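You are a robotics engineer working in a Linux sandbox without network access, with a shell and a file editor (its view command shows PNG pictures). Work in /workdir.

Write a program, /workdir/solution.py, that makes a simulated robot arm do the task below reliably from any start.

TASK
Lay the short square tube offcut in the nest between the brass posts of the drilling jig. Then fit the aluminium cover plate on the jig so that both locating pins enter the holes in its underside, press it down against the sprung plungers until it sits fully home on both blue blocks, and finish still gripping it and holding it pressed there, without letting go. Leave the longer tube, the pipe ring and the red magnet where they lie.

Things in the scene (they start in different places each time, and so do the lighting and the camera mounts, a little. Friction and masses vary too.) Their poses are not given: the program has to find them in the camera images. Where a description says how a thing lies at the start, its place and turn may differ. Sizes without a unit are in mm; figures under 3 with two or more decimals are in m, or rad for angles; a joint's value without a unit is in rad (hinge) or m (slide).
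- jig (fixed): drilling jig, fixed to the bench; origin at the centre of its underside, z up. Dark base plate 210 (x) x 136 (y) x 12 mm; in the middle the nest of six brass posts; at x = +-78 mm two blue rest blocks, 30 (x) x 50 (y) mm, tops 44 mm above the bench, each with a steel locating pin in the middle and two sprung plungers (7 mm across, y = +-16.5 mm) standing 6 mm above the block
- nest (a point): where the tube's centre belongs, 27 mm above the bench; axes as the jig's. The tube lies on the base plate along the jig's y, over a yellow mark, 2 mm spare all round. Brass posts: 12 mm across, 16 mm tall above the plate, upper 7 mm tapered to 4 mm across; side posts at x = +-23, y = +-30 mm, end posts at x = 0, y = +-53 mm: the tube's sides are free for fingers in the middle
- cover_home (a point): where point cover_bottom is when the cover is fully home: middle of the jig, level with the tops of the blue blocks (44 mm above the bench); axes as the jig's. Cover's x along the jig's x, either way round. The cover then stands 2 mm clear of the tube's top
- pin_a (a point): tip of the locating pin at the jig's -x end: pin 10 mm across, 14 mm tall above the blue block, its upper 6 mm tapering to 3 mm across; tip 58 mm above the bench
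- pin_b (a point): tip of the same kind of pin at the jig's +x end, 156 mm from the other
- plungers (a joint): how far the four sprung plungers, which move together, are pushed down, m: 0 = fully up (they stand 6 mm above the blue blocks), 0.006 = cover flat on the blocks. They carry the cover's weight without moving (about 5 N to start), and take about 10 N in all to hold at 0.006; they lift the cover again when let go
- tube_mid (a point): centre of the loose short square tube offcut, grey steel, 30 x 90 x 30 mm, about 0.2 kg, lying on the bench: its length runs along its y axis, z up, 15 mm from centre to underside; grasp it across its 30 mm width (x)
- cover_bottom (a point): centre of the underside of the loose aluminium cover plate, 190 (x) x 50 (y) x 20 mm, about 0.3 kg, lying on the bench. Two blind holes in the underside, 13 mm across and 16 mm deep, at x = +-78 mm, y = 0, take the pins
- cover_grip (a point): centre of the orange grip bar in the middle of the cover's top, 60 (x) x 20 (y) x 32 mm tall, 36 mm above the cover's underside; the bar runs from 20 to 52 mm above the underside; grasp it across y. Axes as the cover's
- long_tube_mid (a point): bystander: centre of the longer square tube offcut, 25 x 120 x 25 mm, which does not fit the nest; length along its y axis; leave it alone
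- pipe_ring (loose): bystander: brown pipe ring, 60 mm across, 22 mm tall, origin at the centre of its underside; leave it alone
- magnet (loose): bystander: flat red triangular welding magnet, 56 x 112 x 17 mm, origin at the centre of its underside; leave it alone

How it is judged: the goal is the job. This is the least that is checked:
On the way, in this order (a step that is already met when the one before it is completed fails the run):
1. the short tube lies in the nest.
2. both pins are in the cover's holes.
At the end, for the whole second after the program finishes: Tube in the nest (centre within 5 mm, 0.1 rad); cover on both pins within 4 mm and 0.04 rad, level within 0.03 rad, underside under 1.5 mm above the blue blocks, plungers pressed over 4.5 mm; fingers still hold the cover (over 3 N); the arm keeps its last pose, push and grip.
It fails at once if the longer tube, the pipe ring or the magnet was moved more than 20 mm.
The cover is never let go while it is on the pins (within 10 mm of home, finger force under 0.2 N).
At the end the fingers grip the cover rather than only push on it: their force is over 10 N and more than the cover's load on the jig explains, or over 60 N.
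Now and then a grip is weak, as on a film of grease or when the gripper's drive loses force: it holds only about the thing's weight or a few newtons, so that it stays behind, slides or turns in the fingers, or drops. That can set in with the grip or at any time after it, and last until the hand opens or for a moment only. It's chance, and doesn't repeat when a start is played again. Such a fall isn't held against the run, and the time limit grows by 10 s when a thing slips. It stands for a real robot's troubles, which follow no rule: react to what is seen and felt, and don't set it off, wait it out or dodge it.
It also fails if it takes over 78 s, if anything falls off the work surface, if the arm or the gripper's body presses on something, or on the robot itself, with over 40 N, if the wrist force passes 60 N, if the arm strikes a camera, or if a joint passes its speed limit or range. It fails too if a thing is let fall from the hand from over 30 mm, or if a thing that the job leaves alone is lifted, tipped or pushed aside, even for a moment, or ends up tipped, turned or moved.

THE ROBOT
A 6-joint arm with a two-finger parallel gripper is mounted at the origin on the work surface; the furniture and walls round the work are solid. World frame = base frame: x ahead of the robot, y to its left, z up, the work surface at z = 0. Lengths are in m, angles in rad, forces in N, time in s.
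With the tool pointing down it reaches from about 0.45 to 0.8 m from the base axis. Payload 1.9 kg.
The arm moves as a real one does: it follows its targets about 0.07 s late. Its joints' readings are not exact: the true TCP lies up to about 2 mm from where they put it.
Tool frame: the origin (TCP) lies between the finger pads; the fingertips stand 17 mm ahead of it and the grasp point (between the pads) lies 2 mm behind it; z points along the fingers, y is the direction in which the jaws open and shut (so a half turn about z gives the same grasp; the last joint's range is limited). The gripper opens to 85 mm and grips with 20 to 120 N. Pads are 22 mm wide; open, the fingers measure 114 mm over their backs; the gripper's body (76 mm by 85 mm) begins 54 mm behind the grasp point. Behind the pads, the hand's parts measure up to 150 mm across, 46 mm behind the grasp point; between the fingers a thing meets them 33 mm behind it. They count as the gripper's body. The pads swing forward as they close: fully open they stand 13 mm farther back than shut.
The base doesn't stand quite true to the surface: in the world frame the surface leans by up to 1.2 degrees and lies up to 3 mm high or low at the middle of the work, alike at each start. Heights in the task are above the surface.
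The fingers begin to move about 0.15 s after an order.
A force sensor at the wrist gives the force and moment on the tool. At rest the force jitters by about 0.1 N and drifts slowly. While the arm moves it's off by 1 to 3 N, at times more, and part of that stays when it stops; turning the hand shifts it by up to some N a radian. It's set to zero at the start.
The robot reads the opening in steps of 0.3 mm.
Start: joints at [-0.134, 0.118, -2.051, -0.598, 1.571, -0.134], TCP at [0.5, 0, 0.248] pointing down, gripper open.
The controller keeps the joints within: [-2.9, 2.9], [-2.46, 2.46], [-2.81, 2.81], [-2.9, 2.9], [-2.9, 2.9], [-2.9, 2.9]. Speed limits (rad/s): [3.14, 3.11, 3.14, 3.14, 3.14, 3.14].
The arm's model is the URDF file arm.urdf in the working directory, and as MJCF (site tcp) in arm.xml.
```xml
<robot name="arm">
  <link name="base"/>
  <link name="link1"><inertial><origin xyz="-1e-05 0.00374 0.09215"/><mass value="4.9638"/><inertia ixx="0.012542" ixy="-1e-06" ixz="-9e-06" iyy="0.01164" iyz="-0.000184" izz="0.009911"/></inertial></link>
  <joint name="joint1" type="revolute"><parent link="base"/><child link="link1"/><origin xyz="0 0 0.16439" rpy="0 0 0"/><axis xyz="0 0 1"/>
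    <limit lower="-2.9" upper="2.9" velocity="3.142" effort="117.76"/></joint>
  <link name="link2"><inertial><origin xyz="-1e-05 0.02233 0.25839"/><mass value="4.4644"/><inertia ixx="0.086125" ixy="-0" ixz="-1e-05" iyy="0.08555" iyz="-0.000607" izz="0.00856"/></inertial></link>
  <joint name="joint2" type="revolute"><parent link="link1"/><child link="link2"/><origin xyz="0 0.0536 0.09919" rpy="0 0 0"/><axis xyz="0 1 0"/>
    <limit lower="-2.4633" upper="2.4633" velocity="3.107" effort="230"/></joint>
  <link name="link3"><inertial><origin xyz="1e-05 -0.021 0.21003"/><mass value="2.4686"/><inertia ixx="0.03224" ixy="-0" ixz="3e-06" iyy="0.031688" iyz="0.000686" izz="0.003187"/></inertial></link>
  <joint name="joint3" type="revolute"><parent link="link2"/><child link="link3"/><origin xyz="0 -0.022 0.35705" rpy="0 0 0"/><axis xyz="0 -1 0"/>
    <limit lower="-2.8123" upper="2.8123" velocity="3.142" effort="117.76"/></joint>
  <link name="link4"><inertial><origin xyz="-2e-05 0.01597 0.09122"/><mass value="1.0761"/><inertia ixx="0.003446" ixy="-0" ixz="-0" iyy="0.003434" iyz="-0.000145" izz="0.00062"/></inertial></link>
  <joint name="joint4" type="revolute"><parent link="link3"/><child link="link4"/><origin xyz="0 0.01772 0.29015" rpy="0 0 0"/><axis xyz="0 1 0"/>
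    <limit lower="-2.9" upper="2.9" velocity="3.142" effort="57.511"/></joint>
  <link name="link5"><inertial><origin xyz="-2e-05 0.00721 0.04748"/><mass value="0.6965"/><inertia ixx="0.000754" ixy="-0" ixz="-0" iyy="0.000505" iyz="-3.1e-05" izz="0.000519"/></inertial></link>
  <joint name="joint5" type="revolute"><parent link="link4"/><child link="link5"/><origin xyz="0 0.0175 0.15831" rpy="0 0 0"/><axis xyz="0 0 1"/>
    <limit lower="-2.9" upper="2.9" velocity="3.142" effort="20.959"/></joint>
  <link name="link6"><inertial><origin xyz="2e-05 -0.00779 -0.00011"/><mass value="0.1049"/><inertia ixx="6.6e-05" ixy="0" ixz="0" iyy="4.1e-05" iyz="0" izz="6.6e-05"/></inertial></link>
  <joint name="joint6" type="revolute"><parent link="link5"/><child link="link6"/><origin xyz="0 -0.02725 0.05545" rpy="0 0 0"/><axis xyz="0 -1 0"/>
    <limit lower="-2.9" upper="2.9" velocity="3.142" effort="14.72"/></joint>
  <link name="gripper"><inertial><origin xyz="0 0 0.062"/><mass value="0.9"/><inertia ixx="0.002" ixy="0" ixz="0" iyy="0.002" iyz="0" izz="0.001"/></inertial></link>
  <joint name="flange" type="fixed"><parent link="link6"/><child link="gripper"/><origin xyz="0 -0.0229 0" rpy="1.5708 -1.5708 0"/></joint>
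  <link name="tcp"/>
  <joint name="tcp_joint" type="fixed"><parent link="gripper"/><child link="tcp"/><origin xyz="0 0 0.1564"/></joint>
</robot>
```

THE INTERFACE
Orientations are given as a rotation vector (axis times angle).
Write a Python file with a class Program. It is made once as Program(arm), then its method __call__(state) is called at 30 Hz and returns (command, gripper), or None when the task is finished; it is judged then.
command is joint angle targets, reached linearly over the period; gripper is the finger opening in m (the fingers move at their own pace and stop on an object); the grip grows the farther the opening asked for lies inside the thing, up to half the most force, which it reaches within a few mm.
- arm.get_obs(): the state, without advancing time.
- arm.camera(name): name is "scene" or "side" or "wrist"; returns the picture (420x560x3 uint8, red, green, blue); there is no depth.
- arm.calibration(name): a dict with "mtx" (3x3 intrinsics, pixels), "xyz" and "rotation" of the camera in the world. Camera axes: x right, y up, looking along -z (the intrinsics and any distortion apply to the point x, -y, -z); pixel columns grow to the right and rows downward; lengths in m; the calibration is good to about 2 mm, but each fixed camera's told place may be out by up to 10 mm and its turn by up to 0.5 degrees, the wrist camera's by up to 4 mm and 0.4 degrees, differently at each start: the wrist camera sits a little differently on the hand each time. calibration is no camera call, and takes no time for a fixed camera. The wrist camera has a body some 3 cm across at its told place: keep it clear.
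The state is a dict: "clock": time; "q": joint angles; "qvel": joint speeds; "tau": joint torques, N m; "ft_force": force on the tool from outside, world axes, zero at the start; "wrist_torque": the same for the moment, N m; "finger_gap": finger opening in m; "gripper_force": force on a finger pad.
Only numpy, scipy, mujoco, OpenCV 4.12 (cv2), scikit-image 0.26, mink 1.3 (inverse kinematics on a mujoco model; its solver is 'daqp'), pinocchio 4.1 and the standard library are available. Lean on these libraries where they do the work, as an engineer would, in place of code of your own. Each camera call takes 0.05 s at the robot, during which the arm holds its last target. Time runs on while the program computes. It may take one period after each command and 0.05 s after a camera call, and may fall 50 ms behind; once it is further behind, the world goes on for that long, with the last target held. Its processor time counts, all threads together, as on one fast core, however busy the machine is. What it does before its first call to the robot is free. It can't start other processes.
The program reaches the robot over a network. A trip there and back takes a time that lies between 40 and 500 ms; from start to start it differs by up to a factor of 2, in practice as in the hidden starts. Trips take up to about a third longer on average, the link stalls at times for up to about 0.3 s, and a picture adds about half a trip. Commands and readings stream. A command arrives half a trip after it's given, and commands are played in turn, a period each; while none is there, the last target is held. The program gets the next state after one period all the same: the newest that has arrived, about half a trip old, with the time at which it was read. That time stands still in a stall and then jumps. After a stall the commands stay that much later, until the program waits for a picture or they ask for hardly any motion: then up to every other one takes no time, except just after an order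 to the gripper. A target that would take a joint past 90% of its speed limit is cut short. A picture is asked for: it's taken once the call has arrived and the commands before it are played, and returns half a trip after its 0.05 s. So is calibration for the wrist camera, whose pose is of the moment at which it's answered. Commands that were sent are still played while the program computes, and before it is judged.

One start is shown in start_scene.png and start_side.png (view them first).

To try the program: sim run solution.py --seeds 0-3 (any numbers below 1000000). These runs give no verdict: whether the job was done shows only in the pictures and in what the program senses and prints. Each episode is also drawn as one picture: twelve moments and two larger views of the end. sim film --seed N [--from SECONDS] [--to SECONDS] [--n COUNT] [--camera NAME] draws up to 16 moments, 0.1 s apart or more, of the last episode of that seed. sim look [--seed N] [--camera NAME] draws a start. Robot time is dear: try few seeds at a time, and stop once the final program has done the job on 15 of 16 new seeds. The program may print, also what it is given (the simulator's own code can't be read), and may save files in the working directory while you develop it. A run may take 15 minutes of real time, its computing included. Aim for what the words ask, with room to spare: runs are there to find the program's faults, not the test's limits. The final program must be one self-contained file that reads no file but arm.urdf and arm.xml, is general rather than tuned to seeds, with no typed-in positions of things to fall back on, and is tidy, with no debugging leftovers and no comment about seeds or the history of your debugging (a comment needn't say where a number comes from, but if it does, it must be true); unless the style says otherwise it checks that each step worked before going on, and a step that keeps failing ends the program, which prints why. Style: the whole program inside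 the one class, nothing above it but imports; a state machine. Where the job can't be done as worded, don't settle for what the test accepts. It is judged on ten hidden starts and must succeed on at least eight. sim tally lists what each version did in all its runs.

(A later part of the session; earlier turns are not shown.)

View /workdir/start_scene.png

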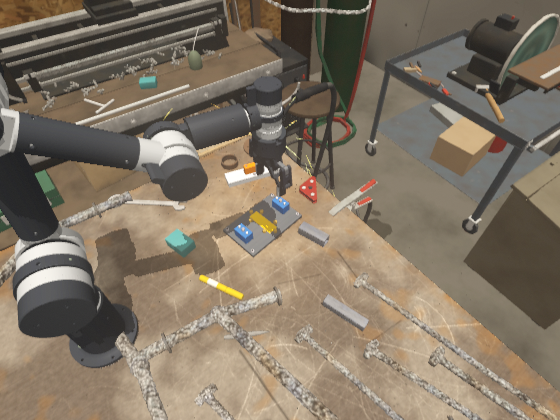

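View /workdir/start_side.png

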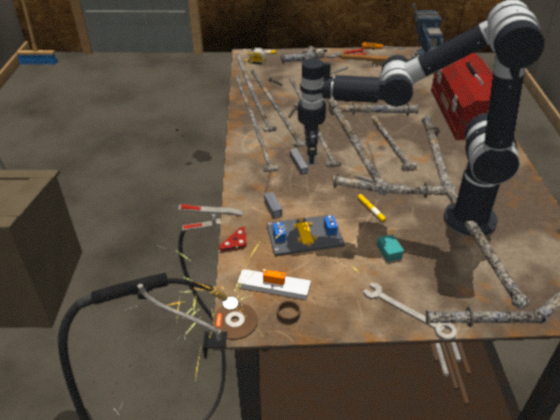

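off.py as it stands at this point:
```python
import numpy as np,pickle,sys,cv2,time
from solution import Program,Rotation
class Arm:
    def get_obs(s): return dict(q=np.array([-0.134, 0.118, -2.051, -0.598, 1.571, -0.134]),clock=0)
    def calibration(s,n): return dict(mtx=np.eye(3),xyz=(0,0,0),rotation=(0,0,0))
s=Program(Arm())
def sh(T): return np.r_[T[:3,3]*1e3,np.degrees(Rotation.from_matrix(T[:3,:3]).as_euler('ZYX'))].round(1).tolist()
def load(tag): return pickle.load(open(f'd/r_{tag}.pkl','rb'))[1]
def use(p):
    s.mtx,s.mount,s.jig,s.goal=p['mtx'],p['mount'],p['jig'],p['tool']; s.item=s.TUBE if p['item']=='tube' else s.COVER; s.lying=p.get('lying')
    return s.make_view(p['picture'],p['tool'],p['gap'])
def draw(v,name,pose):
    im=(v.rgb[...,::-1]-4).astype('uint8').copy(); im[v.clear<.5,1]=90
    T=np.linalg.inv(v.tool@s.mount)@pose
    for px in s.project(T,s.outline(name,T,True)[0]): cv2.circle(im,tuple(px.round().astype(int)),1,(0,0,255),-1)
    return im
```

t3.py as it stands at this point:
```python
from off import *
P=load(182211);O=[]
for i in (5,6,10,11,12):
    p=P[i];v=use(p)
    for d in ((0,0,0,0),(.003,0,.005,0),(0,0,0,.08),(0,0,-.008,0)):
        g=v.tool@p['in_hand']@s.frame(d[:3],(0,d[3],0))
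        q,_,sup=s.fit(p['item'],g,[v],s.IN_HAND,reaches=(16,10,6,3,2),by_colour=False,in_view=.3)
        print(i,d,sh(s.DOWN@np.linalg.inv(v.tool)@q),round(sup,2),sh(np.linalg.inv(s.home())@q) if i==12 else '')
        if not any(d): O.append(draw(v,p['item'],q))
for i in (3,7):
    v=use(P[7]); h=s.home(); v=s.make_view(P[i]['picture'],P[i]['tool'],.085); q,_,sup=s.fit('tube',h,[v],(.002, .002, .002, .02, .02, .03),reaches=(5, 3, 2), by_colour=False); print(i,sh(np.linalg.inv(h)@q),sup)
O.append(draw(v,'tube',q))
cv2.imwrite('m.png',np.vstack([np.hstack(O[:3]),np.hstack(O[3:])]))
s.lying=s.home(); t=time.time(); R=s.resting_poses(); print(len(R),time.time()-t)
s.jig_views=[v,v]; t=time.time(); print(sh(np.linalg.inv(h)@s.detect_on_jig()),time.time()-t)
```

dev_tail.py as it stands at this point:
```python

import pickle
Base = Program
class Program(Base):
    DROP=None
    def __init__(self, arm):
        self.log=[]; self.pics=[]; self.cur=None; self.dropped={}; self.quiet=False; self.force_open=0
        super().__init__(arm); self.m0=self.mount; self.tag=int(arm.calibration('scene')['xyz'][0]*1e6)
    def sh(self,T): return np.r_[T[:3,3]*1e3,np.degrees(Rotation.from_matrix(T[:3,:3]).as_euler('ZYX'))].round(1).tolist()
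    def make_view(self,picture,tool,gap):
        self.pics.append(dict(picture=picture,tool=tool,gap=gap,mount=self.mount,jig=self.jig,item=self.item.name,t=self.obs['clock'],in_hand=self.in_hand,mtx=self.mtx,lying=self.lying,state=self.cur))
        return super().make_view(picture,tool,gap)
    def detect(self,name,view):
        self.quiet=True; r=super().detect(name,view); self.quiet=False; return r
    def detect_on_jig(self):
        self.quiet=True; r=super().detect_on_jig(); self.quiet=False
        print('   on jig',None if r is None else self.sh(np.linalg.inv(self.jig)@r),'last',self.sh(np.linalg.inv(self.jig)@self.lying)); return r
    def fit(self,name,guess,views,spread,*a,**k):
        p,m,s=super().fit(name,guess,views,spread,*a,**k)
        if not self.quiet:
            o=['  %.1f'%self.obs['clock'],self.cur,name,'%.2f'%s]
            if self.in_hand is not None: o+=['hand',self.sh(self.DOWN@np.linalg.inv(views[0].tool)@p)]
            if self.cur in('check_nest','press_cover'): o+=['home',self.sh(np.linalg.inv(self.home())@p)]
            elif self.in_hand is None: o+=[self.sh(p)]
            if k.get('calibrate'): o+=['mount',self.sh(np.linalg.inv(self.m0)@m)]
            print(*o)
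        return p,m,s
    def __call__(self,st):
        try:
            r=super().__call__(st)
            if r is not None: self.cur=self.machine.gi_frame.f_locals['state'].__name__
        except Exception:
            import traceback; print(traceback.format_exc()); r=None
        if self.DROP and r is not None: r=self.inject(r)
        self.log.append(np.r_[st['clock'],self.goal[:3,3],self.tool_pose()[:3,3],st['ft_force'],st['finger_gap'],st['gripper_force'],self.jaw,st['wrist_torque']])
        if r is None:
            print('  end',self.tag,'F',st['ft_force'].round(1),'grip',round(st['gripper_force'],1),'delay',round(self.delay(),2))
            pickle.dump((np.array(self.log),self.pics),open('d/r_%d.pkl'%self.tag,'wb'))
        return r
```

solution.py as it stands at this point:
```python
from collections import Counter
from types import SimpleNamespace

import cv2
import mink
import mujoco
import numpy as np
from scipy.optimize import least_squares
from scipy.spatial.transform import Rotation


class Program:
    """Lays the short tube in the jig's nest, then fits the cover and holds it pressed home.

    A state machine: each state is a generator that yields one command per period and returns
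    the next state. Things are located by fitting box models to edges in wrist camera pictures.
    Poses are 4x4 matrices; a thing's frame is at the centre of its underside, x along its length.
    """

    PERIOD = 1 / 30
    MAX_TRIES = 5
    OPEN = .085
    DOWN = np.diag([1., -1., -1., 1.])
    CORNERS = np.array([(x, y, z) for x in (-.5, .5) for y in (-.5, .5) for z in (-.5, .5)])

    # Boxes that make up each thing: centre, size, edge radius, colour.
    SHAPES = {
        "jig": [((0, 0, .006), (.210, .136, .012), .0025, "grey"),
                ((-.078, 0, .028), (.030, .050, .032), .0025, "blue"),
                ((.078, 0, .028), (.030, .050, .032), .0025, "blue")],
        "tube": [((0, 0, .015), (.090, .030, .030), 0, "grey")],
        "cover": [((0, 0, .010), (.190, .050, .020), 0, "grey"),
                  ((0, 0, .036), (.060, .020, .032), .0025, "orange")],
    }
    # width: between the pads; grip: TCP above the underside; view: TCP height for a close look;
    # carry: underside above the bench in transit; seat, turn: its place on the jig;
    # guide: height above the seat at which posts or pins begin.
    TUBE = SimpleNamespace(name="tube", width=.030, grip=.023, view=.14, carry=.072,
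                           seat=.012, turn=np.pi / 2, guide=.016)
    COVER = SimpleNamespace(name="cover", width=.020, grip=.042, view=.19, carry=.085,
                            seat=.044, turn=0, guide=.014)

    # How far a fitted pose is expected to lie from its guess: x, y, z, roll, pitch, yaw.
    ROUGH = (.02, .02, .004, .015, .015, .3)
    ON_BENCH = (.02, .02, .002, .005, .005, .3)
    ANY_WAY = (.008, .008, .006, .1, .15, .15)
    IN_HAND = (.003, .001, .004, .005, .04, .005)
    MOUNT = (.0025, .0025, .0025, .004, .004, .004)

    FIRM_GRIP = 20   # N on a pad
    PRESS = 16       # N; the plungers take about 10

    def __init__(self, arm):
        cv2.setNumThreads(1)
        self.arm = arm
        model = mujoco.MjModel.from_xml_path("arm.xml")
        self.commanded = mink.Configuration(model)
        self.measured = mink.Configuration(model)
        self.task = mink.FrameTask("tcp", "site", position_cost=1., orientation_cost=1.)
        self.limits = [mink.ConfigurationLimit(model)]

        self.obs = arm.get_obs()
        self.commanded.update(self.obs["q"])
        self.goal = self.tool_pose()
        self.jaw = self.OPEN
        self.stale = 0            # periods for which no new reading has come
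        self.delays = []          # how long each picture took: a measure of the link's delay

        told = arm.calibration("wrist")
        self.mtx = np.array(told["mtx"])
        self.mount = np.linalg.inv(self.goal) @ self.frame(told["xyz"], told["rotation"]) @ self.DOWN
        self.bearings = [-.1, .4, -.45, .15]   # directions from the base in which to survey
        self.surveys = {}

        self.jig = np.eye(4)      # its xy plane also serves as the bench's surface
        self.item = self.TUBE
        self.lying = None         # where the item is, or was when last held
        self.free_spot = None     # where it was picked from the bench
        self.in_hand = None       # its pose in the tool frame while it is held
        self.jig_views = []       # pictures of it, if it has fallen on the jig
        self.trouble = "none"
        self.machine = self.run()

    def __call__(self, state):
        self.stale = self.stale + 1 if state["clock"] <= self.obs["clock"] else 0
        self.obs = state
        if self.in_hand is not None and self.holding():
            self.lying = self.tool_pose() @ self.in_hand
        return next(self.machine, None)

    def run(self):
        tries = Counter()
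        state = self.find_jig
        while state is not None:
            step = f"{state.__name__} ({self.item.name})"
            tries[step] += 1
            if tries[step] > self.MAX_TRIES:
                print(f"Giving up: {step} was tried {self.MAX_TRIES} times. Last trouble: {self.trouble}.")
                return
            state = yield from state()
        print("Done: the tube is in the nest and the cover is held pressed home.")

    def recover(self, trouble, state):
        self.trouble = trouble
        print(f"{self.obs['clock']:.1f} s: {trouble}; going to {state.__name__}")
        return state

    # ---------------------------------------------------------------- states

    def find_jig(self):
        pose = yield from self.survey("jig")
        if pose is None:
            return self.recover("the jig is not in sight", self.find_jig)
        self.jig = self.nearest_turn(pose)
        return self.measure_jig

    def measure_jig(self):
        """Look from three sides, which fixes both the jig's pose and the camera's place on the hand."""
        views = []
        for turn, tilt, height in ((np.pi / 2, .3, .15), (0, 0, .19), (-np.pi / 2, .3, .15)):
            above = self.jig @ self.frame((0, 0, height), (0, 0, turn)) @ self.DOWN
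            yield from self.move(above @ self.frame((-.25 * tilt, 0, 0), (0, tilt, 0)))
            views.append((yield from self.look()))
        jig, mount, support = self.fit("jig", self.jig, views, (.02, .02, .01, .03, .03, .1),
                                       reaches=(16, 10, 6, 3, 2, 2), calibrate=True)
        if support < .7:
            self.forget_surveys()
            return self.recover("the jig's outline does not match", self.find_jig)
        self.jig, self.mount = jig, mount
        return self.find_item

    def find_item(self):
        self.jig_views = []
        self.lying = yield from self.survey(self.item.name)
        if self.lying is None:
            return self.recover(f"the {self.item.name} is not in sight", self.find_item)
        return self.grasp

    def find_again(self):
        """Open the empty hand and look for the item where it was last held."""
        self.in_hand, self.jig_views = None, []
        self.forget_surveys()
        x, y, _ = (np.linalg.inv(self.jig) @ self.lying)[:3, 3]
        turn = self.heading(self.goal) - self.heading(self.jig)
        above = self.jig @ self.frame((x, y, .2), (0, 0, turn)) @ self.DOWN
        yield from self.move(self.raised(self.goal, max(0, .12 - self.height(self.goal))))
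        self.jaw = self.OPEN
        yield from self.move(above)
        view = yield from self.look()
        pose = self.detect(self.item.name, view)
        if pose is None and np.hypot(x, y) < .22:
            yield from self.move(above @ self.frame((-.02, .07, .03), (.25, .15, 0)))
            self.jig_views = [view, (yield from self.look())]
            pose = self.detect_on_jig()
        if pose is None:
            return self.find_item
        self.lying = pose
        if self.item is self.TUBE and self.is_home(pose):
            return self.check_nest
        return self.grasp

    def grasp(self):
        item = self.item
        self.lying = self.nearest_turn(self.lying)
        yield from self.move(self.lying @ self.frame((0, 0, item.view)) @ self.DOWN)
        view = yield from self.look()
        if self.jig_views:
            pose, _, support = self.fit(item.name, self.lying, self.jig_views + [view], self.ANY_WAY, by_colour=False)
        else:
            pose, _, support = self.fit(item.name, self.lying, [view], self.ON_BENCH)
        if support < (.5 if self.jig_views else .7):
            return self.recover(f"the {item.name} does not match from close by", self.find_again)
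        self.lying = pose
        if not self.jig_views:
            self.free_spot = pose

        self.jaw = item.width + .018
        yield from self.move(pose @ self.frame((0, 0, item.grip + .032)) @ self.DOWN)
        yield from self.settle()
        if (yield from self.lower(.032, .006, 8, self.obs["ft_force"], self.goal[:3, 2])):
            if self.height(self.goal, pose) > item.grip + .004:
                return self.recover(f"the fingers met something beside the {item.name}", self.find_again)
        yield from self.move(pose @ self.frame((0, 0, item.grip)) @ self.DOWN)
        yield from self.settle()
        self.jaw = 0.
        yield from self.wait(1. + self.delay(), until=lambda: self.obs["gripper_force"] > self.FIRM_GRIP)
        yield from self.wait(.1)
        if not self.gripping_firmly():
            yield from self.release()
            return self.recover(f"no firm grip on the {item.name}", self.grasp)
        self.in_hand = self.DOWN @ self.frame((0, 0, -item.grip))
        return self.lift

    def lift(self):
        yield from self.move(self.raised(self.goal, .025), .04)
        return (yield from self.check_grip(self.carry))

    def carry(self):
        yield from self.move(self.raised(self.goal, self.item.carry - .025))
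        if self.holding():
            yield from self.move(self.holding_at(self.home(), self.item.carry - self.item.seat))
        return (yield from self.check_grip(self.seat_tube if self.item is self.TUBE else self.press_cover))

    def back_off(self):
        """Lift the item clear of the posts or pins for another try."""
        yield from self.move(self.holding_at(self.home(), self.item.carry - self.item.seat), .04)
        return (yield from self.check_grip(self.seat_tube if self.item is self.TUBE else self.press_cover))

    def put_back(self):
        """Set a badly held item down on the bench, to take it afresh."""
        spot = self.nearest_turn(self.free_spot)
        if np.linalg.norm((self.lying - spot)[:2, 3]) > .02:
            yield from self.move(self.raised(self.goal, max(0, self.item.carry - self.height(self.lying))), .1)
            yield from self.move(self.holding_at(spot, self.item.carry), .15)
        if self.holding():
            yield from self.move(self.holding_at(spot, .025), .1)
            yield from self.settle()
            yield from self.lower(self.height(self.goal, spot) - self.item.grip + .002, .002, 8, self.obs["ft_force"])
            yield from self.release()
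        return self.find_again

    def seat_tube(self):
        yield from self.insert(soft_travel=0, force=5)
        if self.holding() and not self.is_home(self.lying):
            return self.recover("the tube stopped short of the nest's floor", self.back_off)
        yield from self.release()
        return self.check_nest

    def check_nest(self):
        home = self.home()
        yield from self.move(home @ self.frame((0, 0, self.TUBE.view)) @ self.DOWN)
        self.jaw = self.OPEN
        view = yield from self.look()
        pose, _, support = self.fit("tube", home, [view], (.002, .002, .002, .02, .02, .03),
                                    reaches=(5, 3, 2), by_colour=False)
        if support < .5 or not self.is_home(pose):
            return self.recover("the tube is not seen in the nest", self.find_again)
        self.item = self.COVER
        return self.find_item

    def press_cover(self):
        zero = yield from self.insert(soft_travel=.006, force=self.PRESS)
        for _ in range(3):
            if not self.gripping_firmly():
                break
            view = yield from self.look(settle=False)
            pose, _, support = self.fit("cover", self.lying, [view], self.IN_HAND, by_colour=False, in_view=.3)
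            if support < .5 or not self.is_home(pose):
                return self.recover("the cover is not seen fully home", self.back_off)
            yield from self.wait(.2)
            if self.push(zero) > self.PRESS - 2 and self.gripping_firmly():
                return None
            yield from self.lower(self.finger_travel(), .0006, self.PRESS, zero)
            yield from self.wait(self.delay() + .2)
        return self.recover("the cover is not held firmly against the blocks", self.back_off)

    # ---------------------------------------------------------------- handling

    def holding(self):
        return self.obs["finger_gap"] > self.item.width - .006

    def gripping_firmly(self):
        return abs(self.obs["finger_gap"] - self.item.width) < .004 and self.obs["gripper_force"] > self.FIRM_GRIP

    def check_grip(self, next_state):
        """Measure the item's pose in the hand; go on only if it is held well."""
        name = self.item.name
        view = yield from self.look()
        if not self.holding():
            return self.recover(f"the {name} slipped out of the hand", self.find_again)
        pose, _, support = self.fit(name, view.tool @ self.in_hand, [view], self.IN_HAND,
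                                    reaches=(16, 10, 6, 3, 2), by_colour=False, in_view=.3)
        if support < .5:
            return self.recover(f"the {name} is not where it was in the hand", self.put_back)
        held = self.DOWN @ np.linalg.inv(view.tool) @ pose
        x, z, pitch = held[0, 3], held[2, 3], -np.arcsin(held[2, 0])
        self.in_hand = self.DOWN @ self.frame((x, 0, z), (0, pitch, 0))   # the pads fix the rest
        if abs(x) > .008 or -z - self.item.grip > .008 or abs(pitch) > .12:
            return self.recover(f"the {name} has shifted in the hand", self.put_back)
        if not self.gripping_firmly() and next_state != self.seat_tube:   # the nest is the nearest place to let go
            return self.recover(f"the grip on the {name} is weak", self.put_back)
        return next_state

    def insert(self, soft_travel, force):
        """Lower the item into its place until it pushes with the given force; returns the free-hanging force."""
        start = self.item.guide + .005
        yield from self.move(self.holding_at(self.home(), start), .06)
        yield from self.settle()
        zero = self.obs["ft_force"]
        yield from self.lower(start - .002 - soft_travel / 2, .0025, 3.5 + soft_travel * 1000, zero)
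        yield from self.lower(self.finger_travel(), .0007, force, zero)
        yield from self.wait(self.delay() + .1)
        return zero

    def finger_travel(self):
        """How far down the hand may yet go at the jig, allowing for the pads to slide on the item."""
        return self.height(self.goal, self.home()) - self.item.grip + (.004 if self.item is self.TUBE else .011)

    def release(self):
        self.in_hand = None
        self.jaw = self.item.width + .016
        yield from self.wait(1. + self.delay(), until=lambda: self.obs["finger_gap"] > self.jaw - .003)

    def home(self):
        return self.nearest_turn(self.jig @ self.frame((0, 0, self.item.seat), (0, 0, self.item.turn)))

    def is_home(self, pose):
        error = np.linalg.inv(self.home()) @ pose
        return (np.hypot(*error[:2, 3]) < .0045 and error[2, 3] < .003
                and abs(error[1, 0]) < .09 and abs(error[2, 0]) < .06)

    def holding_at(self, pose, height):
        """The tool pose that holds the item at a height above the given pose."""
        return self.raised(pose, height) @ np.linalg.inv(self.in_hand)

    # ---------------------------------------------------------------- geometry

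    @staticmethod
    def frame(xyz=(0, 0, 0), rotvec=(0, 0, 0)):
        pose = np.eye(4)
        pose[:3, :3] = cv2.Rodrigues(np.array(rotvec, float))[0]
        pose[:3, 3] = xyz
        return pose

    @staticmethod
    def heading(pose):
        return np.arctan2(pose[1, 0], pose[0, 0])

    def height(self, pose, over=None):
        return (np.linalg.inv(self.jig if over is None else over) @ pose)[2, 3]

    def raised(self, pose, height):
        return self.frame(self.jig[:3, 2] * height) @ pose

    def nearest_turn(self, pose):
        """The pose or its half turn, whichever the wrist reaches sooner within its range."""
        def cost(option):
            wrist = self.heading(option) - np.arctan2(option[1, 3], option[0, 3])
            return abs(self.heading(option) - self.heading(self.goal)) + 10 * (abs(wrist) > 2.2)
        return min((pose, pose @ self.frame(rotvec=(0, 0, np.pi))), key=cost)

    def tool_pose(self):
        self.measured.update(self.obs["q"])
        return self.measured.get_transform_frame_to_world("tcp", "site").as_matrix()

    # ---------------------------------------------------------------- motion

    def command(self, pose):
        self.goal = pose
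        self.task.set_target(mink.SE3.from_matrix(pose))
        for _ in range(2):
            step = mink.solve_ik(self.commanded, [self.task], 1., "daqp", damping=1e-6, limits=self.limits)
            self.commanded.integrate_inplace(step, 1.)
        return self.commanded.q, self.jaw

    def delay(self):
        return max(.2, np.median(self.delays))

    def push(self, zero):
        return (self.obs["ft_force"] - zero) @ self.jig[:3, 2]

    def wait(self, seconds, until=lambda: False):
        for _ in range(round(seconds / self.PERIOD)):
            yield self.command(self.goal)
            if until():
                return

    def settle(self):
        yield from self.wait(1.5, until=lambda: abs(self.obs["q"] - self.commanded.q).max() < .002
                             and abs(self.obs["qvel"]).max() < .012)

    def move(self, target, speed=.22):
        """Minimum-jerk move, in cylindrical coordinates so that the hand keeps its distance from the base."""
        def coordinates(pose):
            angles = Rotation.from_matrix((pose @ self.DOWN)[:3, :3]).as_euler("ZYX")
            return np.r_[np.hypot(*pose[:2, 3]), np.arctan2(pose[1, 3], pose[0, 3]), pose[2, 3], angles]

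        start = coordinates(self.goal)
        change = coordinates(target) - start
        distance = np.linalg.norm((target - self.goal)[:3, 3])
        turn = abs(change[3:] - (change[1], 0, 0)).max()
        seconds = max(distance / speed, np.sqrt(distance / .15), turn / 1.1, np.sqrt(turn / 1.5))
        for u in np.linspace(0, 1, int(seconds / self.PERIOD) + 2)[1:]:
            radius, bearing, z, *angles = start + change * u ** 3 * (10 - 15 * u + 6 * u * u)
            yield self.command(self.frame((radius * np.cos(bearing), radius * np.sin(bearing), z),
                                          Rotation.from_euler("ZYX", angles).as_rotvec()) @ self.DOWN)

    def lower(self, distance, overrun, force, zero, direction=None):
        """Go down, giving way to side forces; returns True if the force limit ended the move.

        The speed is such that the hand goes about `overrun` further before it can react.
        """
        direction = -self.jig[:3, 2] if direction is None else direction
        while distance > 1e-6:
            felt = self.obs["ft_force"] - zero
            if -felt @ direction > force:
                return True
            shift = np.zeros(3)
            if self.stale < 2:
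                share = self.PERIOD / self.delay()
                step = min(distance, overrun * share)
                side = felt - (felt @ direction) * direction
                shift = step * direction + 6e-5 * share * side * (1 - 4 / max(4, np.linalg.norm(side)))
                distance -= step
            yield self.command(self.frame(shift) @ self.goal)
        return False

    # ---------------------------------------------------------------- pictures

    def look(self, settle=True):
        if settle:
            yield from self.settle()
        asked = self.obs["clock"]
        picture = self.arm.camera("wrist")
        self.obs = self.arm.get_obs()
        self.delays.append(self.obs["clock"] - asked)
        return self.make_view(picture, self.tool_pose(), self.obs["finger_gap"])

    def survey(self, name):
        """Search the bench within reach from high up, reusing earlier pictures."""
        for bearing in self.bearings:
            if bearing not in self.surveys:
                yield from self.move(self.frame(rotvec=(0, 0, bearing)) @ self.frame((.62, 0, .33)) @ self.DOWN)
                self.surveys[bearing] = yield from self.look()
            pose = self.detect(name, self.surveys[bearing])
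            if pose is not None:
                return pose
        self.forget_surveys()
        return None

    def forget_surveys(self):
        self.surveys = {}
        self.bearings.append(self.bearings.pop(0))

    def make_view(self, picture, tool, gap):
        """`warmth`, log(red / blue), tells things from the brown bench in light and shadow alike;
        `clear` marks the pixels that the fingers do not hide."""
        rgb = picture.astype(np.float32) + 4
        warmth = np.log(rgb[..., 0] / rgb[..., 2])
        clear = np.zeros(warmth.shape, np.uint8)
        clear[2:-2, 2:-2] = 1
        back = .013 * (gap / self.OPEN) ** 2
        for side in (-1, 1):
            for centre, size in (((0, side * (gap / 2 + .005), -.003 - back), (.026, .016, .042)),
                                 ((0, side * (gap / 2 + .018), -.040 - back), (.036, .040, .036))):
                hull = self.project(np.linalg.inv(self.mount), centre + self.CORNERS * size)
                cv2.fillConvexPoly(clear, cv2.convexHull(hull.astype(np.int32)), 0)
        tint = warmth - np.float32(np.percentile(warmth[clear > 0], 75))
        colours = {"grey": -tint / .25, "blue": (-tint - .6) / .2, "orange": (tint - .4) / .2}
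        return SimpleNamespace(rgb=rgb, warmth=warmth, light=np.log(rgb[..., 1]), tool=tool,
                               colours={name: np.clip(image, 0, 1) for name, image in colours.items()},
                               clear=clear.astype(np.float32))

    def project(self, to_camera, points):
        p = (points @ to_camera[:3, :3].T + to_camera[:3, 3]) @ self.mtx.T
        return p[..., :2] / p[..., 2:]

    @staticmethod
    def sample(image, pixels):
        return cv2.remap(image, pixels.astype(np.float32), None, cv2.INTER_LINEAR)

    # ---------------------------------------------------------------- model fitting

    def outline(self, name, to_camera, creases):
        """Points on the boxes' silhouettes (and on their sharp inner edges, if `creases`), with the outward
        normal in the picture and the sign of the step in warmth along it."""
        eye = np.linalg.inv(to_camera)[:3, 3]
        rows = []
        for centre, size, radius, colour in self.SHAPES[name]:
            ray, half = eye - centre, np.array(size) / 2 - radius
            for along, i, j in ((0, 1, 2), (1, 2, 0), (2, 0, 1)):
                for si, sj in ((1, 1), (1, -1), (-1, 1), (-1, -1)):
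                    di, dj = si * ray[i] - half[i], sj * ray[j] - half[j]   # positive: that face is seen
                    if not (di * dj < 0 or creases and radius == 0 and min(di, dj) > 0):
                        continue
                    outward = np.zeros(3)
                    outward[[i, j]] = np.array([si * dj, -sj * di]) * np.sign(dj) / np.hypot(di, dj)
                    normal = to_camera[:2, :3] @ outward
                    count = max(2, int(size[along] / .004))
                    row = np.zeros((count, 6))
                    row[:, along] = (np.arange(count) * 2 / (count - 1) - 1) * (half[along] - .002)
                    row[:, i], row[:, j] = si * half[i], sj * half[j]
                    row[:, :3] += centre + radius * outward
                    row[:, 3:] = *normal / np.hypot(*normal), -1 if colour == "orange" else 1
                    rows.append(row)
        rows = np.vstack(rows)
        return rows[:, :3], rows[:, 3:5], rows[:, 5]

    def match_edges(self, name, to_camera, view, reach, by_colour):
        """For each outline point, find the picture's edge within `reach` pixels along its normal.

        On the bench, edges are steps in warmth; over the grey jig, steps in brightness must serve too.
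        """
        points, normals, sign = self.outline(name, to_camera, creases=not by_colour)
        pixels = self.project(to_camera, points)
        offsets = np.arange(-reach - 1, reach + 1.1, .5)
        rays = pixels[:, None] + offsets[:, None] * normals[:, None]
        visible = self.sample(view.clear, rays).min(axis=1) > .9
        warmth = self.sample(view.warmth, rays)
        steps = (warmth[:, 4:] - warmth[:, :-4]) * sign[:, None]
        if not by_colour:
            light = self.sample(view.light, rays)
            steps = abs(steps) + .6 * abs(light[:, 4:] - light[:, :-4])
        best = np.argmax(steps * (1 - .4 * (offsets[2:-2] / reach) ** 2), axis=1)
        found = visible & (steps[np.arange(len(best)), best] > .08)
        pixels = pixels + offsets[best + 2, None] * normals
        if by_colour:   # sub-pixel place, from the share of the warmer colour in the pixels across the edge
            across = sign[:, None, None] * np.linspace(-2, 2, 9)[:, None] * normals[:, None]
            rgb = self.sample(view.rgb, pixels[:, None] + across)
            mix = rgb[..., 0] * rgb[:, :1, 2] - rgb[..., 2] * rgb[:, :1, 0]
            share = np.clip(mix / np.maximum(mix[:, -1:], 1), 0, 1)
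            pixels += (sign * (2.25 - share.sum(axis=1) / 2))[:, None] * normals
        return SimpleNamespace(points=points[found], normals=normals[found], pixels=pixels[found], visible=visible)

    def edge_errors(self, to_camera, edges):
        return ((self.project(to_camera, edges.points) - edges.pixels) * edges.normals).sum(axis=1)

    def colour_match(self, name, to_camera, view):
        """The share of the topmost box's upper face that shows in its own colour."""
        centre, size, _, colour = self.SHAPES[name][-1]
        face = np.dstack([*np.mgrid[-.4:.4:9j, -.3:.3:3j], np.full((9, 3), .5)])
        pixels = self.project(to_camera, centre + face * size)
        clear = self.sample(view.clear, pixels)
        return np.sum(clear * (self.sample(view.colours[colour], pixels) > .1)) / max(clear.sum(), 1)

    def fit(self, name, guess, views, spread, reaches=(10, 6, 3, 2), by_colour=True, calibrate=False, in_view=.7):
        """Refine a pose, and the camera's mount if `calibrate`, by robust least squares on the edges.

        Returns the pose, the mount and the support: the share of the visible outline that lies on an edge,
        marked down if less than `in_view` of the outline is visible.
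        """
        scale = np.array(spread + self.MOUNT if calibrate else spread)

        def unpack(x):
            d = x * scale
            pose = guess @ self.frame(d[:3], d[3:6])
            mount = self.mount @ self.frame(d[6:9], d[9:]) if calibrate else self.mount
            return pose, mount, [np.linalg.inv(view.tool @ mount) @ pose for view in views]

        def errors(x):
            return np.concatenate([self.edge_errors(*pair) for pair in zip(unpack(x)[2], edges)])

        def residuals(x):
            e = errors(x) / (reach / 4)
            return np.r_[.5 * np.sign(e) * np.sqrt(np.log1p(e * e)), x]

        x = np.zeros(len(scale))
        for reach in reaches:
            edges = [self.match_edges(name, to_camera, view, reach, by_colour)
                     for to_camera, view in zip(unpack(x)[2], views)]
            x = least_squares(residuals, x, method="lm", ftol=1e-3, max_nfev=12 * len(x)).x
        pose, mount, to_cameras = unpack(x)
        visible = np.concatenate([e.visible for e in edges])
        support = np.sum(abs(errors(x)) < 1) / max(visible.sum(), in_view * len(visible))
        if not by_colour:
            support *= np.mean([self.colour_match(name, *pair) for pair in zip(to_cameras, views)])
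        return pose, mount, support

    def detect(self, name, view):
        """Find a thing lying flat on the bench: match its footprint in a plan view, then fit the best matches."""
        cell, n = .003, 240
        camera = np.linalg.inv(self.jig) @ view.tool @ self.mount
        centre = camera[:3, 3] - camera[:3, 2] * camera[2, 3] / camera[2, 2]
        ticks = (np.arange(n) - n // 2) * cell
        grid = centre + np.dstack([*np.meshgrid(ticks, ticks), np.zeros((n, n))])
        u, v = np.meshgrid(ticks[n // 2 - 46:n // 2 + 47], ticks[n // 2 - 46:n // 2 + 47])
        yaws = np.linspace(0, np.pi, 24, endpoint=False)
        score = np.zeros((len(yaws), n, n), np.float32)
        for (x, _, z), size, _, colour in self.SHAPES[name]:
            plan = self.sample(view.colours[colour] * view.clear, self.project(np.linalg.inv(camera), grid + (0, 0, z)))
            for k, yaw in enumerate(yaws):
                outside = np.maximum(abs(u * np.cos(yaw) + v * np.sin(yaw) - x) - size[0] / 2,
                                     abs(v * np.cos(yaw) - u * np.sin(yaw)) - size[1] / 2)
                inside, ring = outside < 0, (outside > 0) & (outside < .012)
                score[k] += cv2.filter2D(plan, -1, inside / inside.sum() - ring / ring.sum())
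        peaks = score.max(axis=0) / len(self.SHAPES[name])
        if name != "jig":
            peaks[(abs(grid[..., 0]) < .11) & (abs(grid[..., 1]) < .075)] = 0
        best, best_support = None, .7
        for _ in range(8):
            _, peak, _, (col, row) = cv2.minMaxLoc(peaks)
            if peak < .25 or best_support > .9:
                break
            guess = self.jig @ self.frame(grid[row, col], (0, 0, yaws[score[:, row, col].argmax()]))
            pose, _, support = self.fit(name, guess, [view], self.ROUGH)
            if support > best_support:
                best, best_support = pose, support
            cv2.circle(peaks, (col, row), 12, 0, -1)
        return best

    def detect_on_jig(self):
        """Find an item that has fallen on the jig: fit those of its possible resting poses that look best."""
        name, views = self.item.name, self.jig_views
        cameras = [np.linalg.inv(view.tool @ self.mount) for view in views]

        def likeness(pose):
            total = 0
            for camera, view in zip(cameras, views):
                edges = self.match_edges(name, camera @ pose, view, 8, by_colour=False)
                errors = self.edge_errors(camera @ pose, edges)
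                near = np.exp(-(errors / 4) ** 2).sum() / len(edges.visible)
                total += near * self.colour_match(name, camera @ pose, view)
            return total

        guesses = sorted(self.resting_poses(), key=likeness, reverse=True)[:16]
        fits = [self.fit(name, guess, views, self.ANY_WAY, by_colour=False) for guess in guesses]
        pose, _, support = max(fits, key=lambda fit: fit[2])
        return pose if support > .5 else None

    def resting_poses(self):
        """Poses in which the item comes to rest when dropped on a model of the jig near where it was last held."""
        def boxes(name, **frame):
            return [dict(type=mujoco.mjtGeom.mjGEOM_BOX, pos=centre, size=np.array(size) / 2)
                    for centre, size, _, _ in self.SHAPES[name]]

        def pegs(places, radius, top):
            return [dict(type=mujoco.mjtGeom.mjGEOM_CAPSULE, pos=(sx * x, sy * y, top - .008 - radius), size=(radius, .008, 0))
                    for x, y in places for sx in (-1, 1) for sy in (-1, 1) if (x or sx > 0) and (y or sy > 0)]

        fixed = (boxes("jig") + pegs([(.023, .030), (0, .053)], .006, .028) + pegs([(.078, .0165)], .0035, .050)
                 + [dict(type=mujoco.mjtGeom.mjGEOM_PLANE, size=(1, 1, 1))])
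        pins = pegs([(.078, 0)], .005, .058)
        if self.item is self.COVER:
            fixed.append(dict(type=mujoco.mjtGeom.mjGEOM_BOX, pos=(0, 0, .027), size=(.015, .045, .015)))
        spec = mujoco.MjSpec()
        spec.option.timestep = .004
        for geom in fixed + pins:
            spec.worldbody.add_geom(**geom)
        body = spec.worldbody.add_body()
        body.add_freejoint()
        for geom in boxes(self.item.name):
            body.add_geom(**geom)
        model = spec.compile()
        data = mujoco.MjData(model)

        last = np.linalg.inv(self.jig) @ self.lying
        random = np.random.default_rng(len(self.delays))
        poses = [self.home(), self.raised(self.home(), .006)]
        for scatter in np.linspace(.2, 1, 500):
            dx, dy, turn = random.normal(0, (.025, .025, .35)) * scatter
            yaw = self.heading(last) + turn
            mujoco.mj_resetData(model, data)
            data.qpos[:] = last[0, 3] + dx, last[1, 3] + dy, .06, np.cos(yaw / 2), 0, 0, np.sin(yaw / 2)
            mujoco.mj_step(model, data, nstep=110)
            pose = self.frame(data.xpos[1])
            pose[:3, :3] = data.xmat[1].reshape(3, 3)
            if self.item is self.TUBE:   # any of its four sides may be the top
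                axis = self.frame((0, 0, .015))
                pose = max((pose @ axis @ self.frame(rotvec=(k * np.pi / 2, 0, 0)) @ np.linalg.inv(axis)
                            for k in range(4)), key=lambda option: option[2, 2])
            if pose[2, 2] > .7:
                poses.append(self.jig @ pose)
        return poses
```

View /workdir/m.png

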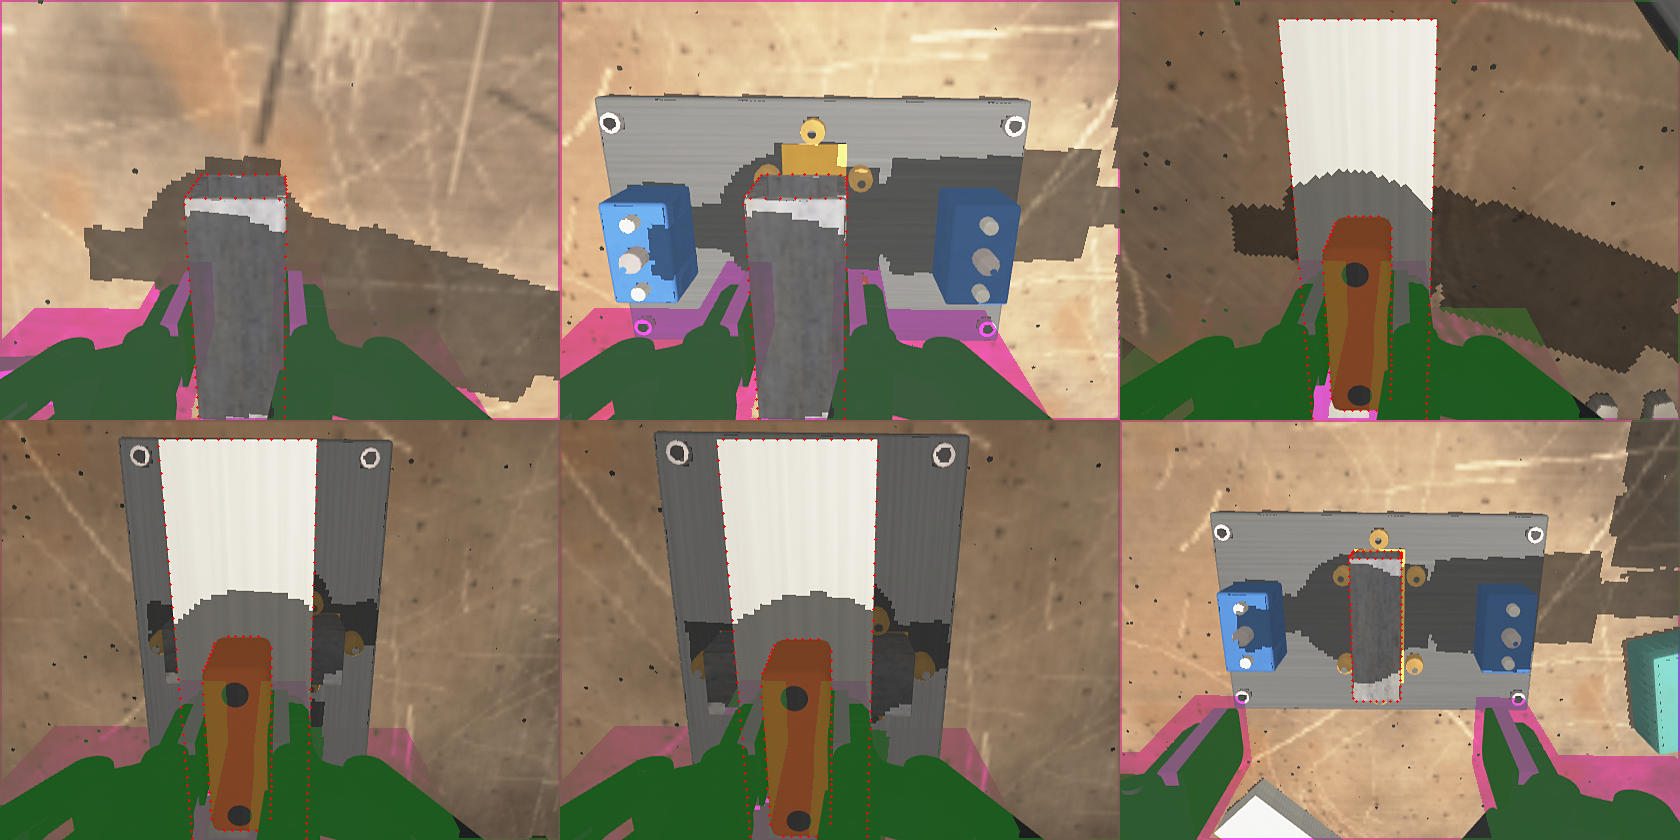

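```bash
cd /workdir; cat > t4.py <<'E'
from off import *
P=load(182211)
for r0,r in ((0,.0025),(0,.0015),(0,.0035),(0,.0045),(.001,.0025),(.002,.0025),(.001,.0035)):
  s.SHAPES['cover']=[((0, 0, .010), (.190, .050, .020), r0, "grey"),((0, 0, .036), (.060, .020, .032), r, "orange")]
  for i in (10,12):
    p=P[i];v=use(p)
    for bc in ((True,False) if i==10 else (False,)):
        q,_,sup=s.fit('cover',v.tool@p['in_hand'],[v],s.IN_HAND,reaches=(16,10,6,3,2),by_colour=bc,in_view=.3)
        print(r0,r,i,bc,sh(s.DOWN@np.linalg.inv(v.tool)@q),round(sup,2))
cv2.imwrite('m.png',cv2.resize(P[10]['picture'][190:420,170:340,::-1],None,fx=4,fy=4,interpolation=0))
E
python t4.py
```

```text
0 0.0025 10 True [0.1, -0.0, -42.1, 0.4, -0.7, 0.1] 0.93
0 0.0025 10 False [0.1, -0.1, -42.1, 0.3, -1.1, 0.1] 0.86
0 0.0025 12 False [-0.2, -0.1, -39.8, 0.3, -0.8, 0.1] 0.86
0 0.0015 10 True [0.2, 0.0, -42.6, 0.3, -0.9, 0.1] 0.83
0 0.0015 10 False [0.3, -0.0, -42.5, 0.3, -1.3, 0.1] 0.71
0 0.0015 12 False [-0.2, -0.1, -39.7, 0.3, -0.7, 0.1] 0.71
0 0.0035 10 True [-0.1, -0.1, -41.5, 0.4, -0.0, 0.1] 1.0
0 0.0035 10 False [-0.1, -0.1, -41.4, 0.4, -0.1, 0.1] 0.72
0 0.0035 12 False [-0.3, -0.1, -39.4, 0.4, 0.0, 0.1] 0.87
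0 0.0045 10 True [-0.3, -0.1, -40.7, 0.4, 0.9, 0.0] 1.0
0 0.0045 10 False [-0.2, -0.0, -41.0, 0.4, 0.5, -0.0] 0.73
0 0.0045 12 False [-0.1, 0.1, -40.3, 0.3, -0.5, -0.1] 0.77
0.001 0.0025 10 True [0.3, 0.0, -42.1, 0.3, -1.5, 0.1] 0.99
0.001 0.0025 10 False [0.4, -0.0, -42.1, 0.4, -1.7, 0.1] 0.79
0.001 0.0025 12 False [-0.0, -0.1, -39.5, 0.4, -1.0, 0.2] 0.86
0.002 0.0025 10 True [0.5, 0.0, -42.1, 0.4, -2.1, 0.1] 0.97
0.002 0.0025 10 False [0.5, -0.0, -42.1, 0.3, -2.1, 0.1] 0.75
0.002 0.0025 12 False [0.0, -0.0, -38.9, 0.4, -1.1, 0.2] 0.8
0.001 0.0035 10 True [0.1, -0.0, -41.4, 0.4, -0.5, 0.1] 0.99
0.001 0.0035 10 False [0.2, -0.0, -41.4, 0.4, -0.8, 0.1] 0.8
0.001 0.0035 12 False [-0.1, -0.0, -39.3, 0.3, -0.5, 0.1] 0.87
```

```bash
cd /workdir; python - <<'E'
s=open('solution.py').read()
def rep(a,b):
    global s
    assert s.count(a)==1,a
    s=s.replace(a,b)
rep('.032), .0025, "orange")','.032), .0035, "orange")')
rep('''        warmth = self.sample(view.warmth, rays)
        steps = (warmth[:, 4:] - warmth[:, :-4]) * sign[:, None]
        if not by_colour:
            light = self.sample(view.light, rays)
            steps = abs(steps) + .6 * abs(light[:, 4:] - light[:, :-4])
''','''
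        def rise(image):
            profile = self.sample(image, rays)
            return .6 * (profile[:, 4:] + profile[:, 3:-1] - profile[:, 1:-3] - profile[:, :-4])

        steps = rise(view.warmth) * sign[:, None]
        if not by_colour:
            steps = abs(steps) + .6 * abs(rise(view.light))
''')
rep('''        pose, _, support = self.fit(name, view.tool @ self.in_hand, [view], self.IN_HAND,
                                    reaches=(16, 10, 6, 3, 2), by_colour=False, in_view=.3)
        if support < .5:
            return self.recover(f"the {name} is not where it was in the hand", self.put_back)
        held = self.DOWN @ np.linalg.inv(view.tool) @ pose
        x, z, pitch = held[0, 3], held[2, 3], -np.arcsin(held[2, 0])
''','''        pose = self.locate_in_hand(view)
        if pose is None:
            return self.recover(f"the {name} is not where it was in the hand", self.put_back)
        held = self.DOWN @ np.linalg.inv(view.tool) @ pose
        x, z, pitch = held[0, 3], held[2, 3], -np.arcsin(held[2, 0])
        if abs(pitch) < .025:   # no more than the measurement's own error
            pitch = 0
''')
rep('''            view = yield from self.look(settle=False)
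            pose, _, support = self.fit("cover", self.lying, [view], self.IN_HAND, by_colour=False, in_view=.3)
            if support < .5 or not self.is_home(pose):
''','''            pose = self.locate_in_hand((yield from self.look(settle=False)))
            if pose is None or not self.is_home(pose):
''')
rep('''    def detect(self, name, view):
''','''    def locate_in_hand(self, view):
        """The held item's pose, trying slid and tilted ones too if it is not as last measured."""
        grasped = self.DOWN @ self.frame((0, 0, -self.item.grip))
        shifted = [grasped @ self.frame((0, 0, self.item.grip)) @ self.frame(rotvec=(0, pitch, 0))
                   @ self.frame((0, 0, -self.item.grip - slide))
                   for pitch in (0, -.1, .1, -.25, .25) for slide in (-.003, .003, .008, .014)]
        best, best_support = None, .55
        for guess in [self.in_hand] + shifted:
            pose, _, support = self.fit(self.item.name, view.tool @ guess, [view], self.IN_HAND,
                                        by_colour=False, in_view=.3)
            if support > best_support:
                best, best_support = pose, support
            if best_support > .8:
                break
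        return best

    def detect(self, name, view):
''')
rep("if self.in_hand is not None and self.holding():",'if self.in_hand is not None and self.holding() and state["gripper_force"] > .3:')
rep("def boxes(name, **frame):","def boxes(name):")
open('solution.py','w').write(s)
d=open('dev_tail.py').read()
d=d.replace("        if r is None:\n","        if r is None or 76<st['clock']<76.2:\n")
d=d.replace("    def __call__(","""    def locate_in_hand(self,view):
        self.quiet=True; self.sups=[]; p=super().locate_in_hand(view); self.quiet=False
        print('  %.1f'%self.obs['clock'],self.cur,'sup %.2f n %d'%(max(self.sups),len(self.sups)),*(() if p is None else ('hand',self.sh(self.DOWN@np.linalg.inv(view.tool)@p))+(('home',self.sh(np.linalg.inv(self.home())@p)) if self.cur=='press_cover' else ())))
        return p
    def inject(self,r):
        n=self.item.name
        lim=self.DROP[n][self.tag%len(self.DROP[n])]
        if self.cur=='carry' and n not in self.dropped and np.linalg.norm((self.goal-self.jig)[:2,3])<lim:
            self.dropped[n]=1; self.force_open=9; print('  DROP',n,lim)
        if self.force_open>0:
            self.force_open-=1; return r[0],self.item.width+.008
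        return r
    def __call__(""")
d=d.replace("        if not self.quiet:\n","        self.sups.append(s)\n        if not self.quiet:\n").replace("self.log=[];","self.log=[]; self.sups=[];")
open('dev_tail.py','w').write(d)
E
sed -i 's/q,_,sup=s.fit(p\[.item.\],g.*/s.in_hand=np.linalg.inv(v.tool)@g; q=s.locate_in_hand(v); sup=s.fit(p["item"],q,[v],s.IN_HAND,by_colour=False,in_view=.3)[2]/' t3.py; python t3.py
cat solution.py dev_tail.py > dev.py; sim run dev.py --seeds 0-2
```

```text
5 (0, 0, 0, 0) [-0.9, -0.1, -24.4, 0.1, -0.2, 0.0] 0.98 
5 (0.003, 0, 0.005, 0) [-0.9, -0.1, -24.5, 0.1, -0.3, 0.0] 0.98 
5 (0, 0, 0, 0.08) [-1.2, -0.0, -23.7, 0.0, 2.2, 0.0] 0.98 
5 (0, 0, -0.008, 0) [-1.0, -0.0, -25.1, 0.0, -0.4, 0.0] 0.95 
6 (0, 0, 0, 0) [-0.9, -0.2, -24.0, 0.1, -0.1, -0.0] 1.0 
6 (0.003, 0, 0.005, 0) [-0.8, -0.2, -23.8, 0.0, -0.1, -0.0] 1.0 
6 (0, 0, 0, 0.08) [-1.1, -0.2, -23.6, 0.0, 1.4, -0.0] 1.0 
6 (0, 0, -0.008, 0) [-1.0, -0.1, -24.6, 0.1, -0.2, -0.0] 0.98 
10 (0, 0, 0, 0) [0.4, 0.0, -42.5, 0.3, -1.5, -0.0] 0.8 
10 (0.003, 0, 0.005, 0) [0.4, 0.0, -42.5, 0.3, -1.5, -0.0] 0.8 
10 (0, 0, 0, 0.08) [0.4, 0.0, -42.5, 0.3, -1.5, -0.0] 0.8 
10 (0, 0, -0.008, 0) [0.4, 0.0, -42.5, 0.3, -1.5, -0.0] 0.8 
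11 (0, 0, 0, 0) [0.0, -0.0, -41.4, 0.4, -0.3, 0.0] 0.86 
11 (0.003, 0, 0.005, 0) [0.0, -0.1, -41.4, 0.4, -0.3, 0.0] 0.86 
11 (0, 0, 0, 0.08) [-0.0, -0.0, -41.3, 0.4, -0.2, 0.1] 0.79 
11 (0, 0, -0.008, 0) [0.0, -0.0, -41.5, 0.4, -0.6, 0.0] 0.86 
12 (0, 0, 0, 0) [-0.1, -0.0, -39.7, 0.4, -0.5, 0.0] 0.87 [0.7, 0.1, -0.5, 0.4, -0.7, 0.1]
12 (0.003, 0, 0.005, 0) [-0.2, -0.0, -39.6, 0.4, -0.4, 0.0] 0.87 [0.7, 0.1, -0.4, 0.4, -0.6, 0.1]
12 (0, 0, 0, 0.08) [-0.3, -0.1, -39.3, 0.4, -0.1, 0.1] 0.86 [0.6, 0.1, -0.1, 0.4, -0.3, 0.1]
12 (0, 0, -0.008, 0) [-0.2, -0.1, -39.6, 0.4, -0.4, 0.0] 0.87 [0.7, 0.1, -0.4, 0.4, -0.6, 0.1]
3 [-0.4, -1.0, -3.9, 0.2, 0.0, -0.0] 0.0
7 [-1.0, 1.5, -1.4, 0.1, -0.1, 0.5] 0.9113924050632911
502 0.47984886169433594
[-1.2, -0.4, 0.2, 0.3, 7.1, -2.9] 1.2240955829620361
seed 0: ran (41.57 s, 0.69 s of it while the program computed)
  peaks (forces smoothed over 0.04 s; joint_speed as a share of its limit): {'wrist_N': 17.87, 'joint_speed': 0.72}
  printed:
      7.9 measure_jig jig 0.92 [489.9, 10.6, -0.1, -16.2, -0.8, -0.4] mount [-2.0, -1.8, 2.3, -0.5, 0.4, 0.2]
      10.0 grasp tube 1.00 [687.7, -168.0, 2.3, -109.5, -0.4, 0.6]
      14.0 lift sup 0.92 n 1 hand [-0.8, -0.2, -22.3, 0.1, 1.0, 0.1]
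      16.4 carry sup 0.87 n 3 hand [-0.9, 0.1, -24.7, 0.1, 1.1, 0.1]
      22.9 check_nest tube 0.63 home [1.3, -0.6, 0.6, -0.2, -0.7, -0.1]
      27.4 grasp cover 1.00 [514.2, 355.8, -4.9, 8.2, -0.6, -0.6]
      32.1 lift sup 0.86 n 3 hand [-0.0, -0.3, -41.4, 0.3, -0.7, 0.1]
      34.7 carry sup 0.85 n 3 hand [-0.0, -0.2, -41.2, 0.6, -0.6, 0.1]
      40.0 press_cover sup 0.86 n 1 hand [-0.4, -0.2, -39.3, 0.5, -0.5, 0.1] home [0.5, -0.1, -0.6, 0.5, -0.7, 0.1]
    Done: the tube is in the nest and the cover is held pressed home.
      end 177378 F [-4.4  0.7 17.3] grip 74.4 delay 0.23
seed 1: ran (49.6 s, 0.98 s of it while the program computed)
  peaks (forces smoothed over 0.04 s; joint_speed as a share of its limit): {'wrist_N': 16.74, 'joint_speed': 0.71}
  printed:
      8.8 measure_jig jig 0.95 [551.4, 38.8, 0.7, 15.1, -0.5, -0.8] mount [2.7, -1.1, 1.4, 0.1, 0.1, 0.2]
      15.8 grasp tube 0.99 [527.4, -296.0, 3.1, 2.7, -0.6, -1.2]
      20.5 lift sup 0.96 n 1 hand [-0.4, 0.1, -22.5, 0.0, -0.1, 0.2]
      23.5 carry sup 0.94 n 1 hand [-0.6, 0.1, -22.6, -0.0, 0.1, 0.2]
      31.4 check_nest tube 0.88 home [0.4, 1.3, -1.6, -0.3, 0.1, 0.4]
      33.8 grasp cover 1.00 [415.1, 208.1, -3.2, 40.8, -0.1, -0.7]
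      39.3 lift sup 0.80 n 1 hand [0.0, 0.1, -41.6, 0.0, -0.3, 0.0]
      41.7 carry sup 0.80 n 1 hand [0.0, 0.1, -41.6, 0.0, -0.4, -0.0]
      47.9 press_cover sup 0.87 n 1 hand [-0.2, 0.1, -41.5, 0.1, -0.0, -0.0] home [0.7, -0.2, -0.2, 0.1, -0.2, -0.1]
    Done: the tube is in the nest and the cover is held pressed home.
      end 195290 F [-3.6  0.3 16.6] grip 62.8 delay 0.3
seed 2: ran (47.24 s, 0.68 s of it while the program computed)
  peaks (forces smoothed over 0.04 s; joint_speed as a share of its limit): {'wrist_N': 19.5, 'joint_speed': 0.74}
  printed:
      8.5 measure_jig jig 0.93 [467.3, 14.9, -0.7, -13.9, -0.8, -0.5] mount [-0.9, -2.3, 0.7, -0.6, 0.1, 0.1]
      10.8 grasp tube 1.00 [677.3, -136.1, 1.6, -103.9, -0.6, 0.5]
      15.6 lift sup 0.97 n 1 hand [-0.5, 0.2, -22.2, 0.1, 1.1, 0.0]
      18.4 carry sup 0.95 n 1 hand [-0.6, 0.2, -21.9, 0.1, 1.3, 0.1]
      26.5 check_nest tube 0.84 home [0.1, 1.1, -2.0, -0.4, -0.0, -0.2]
      31.2 grasp cover 1.00 [495.2, 345.0, -4.7, -15.2, -0.8, -0.4]
      36.5 lift sup 0.86 n 2 hand [-0.1, 0.2, -41.7, 0.2, -0.5, 0.0]
      39.3 carry sup 0.84 n 1 hand [-0.1, 0.2, -41.5, 0.2, -0.4, 0.0]
      45.5 press_cover sup 0.86 n 1 hand [-0.2, 0.2, -41.6, 0.2, -0.3, 0.0] home [0.8, 0.3, -0.1, 0.2, -0.5, 0.1]
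    Done: the tube is in the nest and the cover is held pressed home.
      end 171394 F [-5.   0.8 18.9] grip 64.3 delay 0.32
seed 0 drawn, picture: /workdir/pics/film_7_0.png
seed 1 drawn, picture: /workdir/pics/film_7_1.png
seed 2 drawn, picture: /workdir/pics/film_7_2.png
3 run
```

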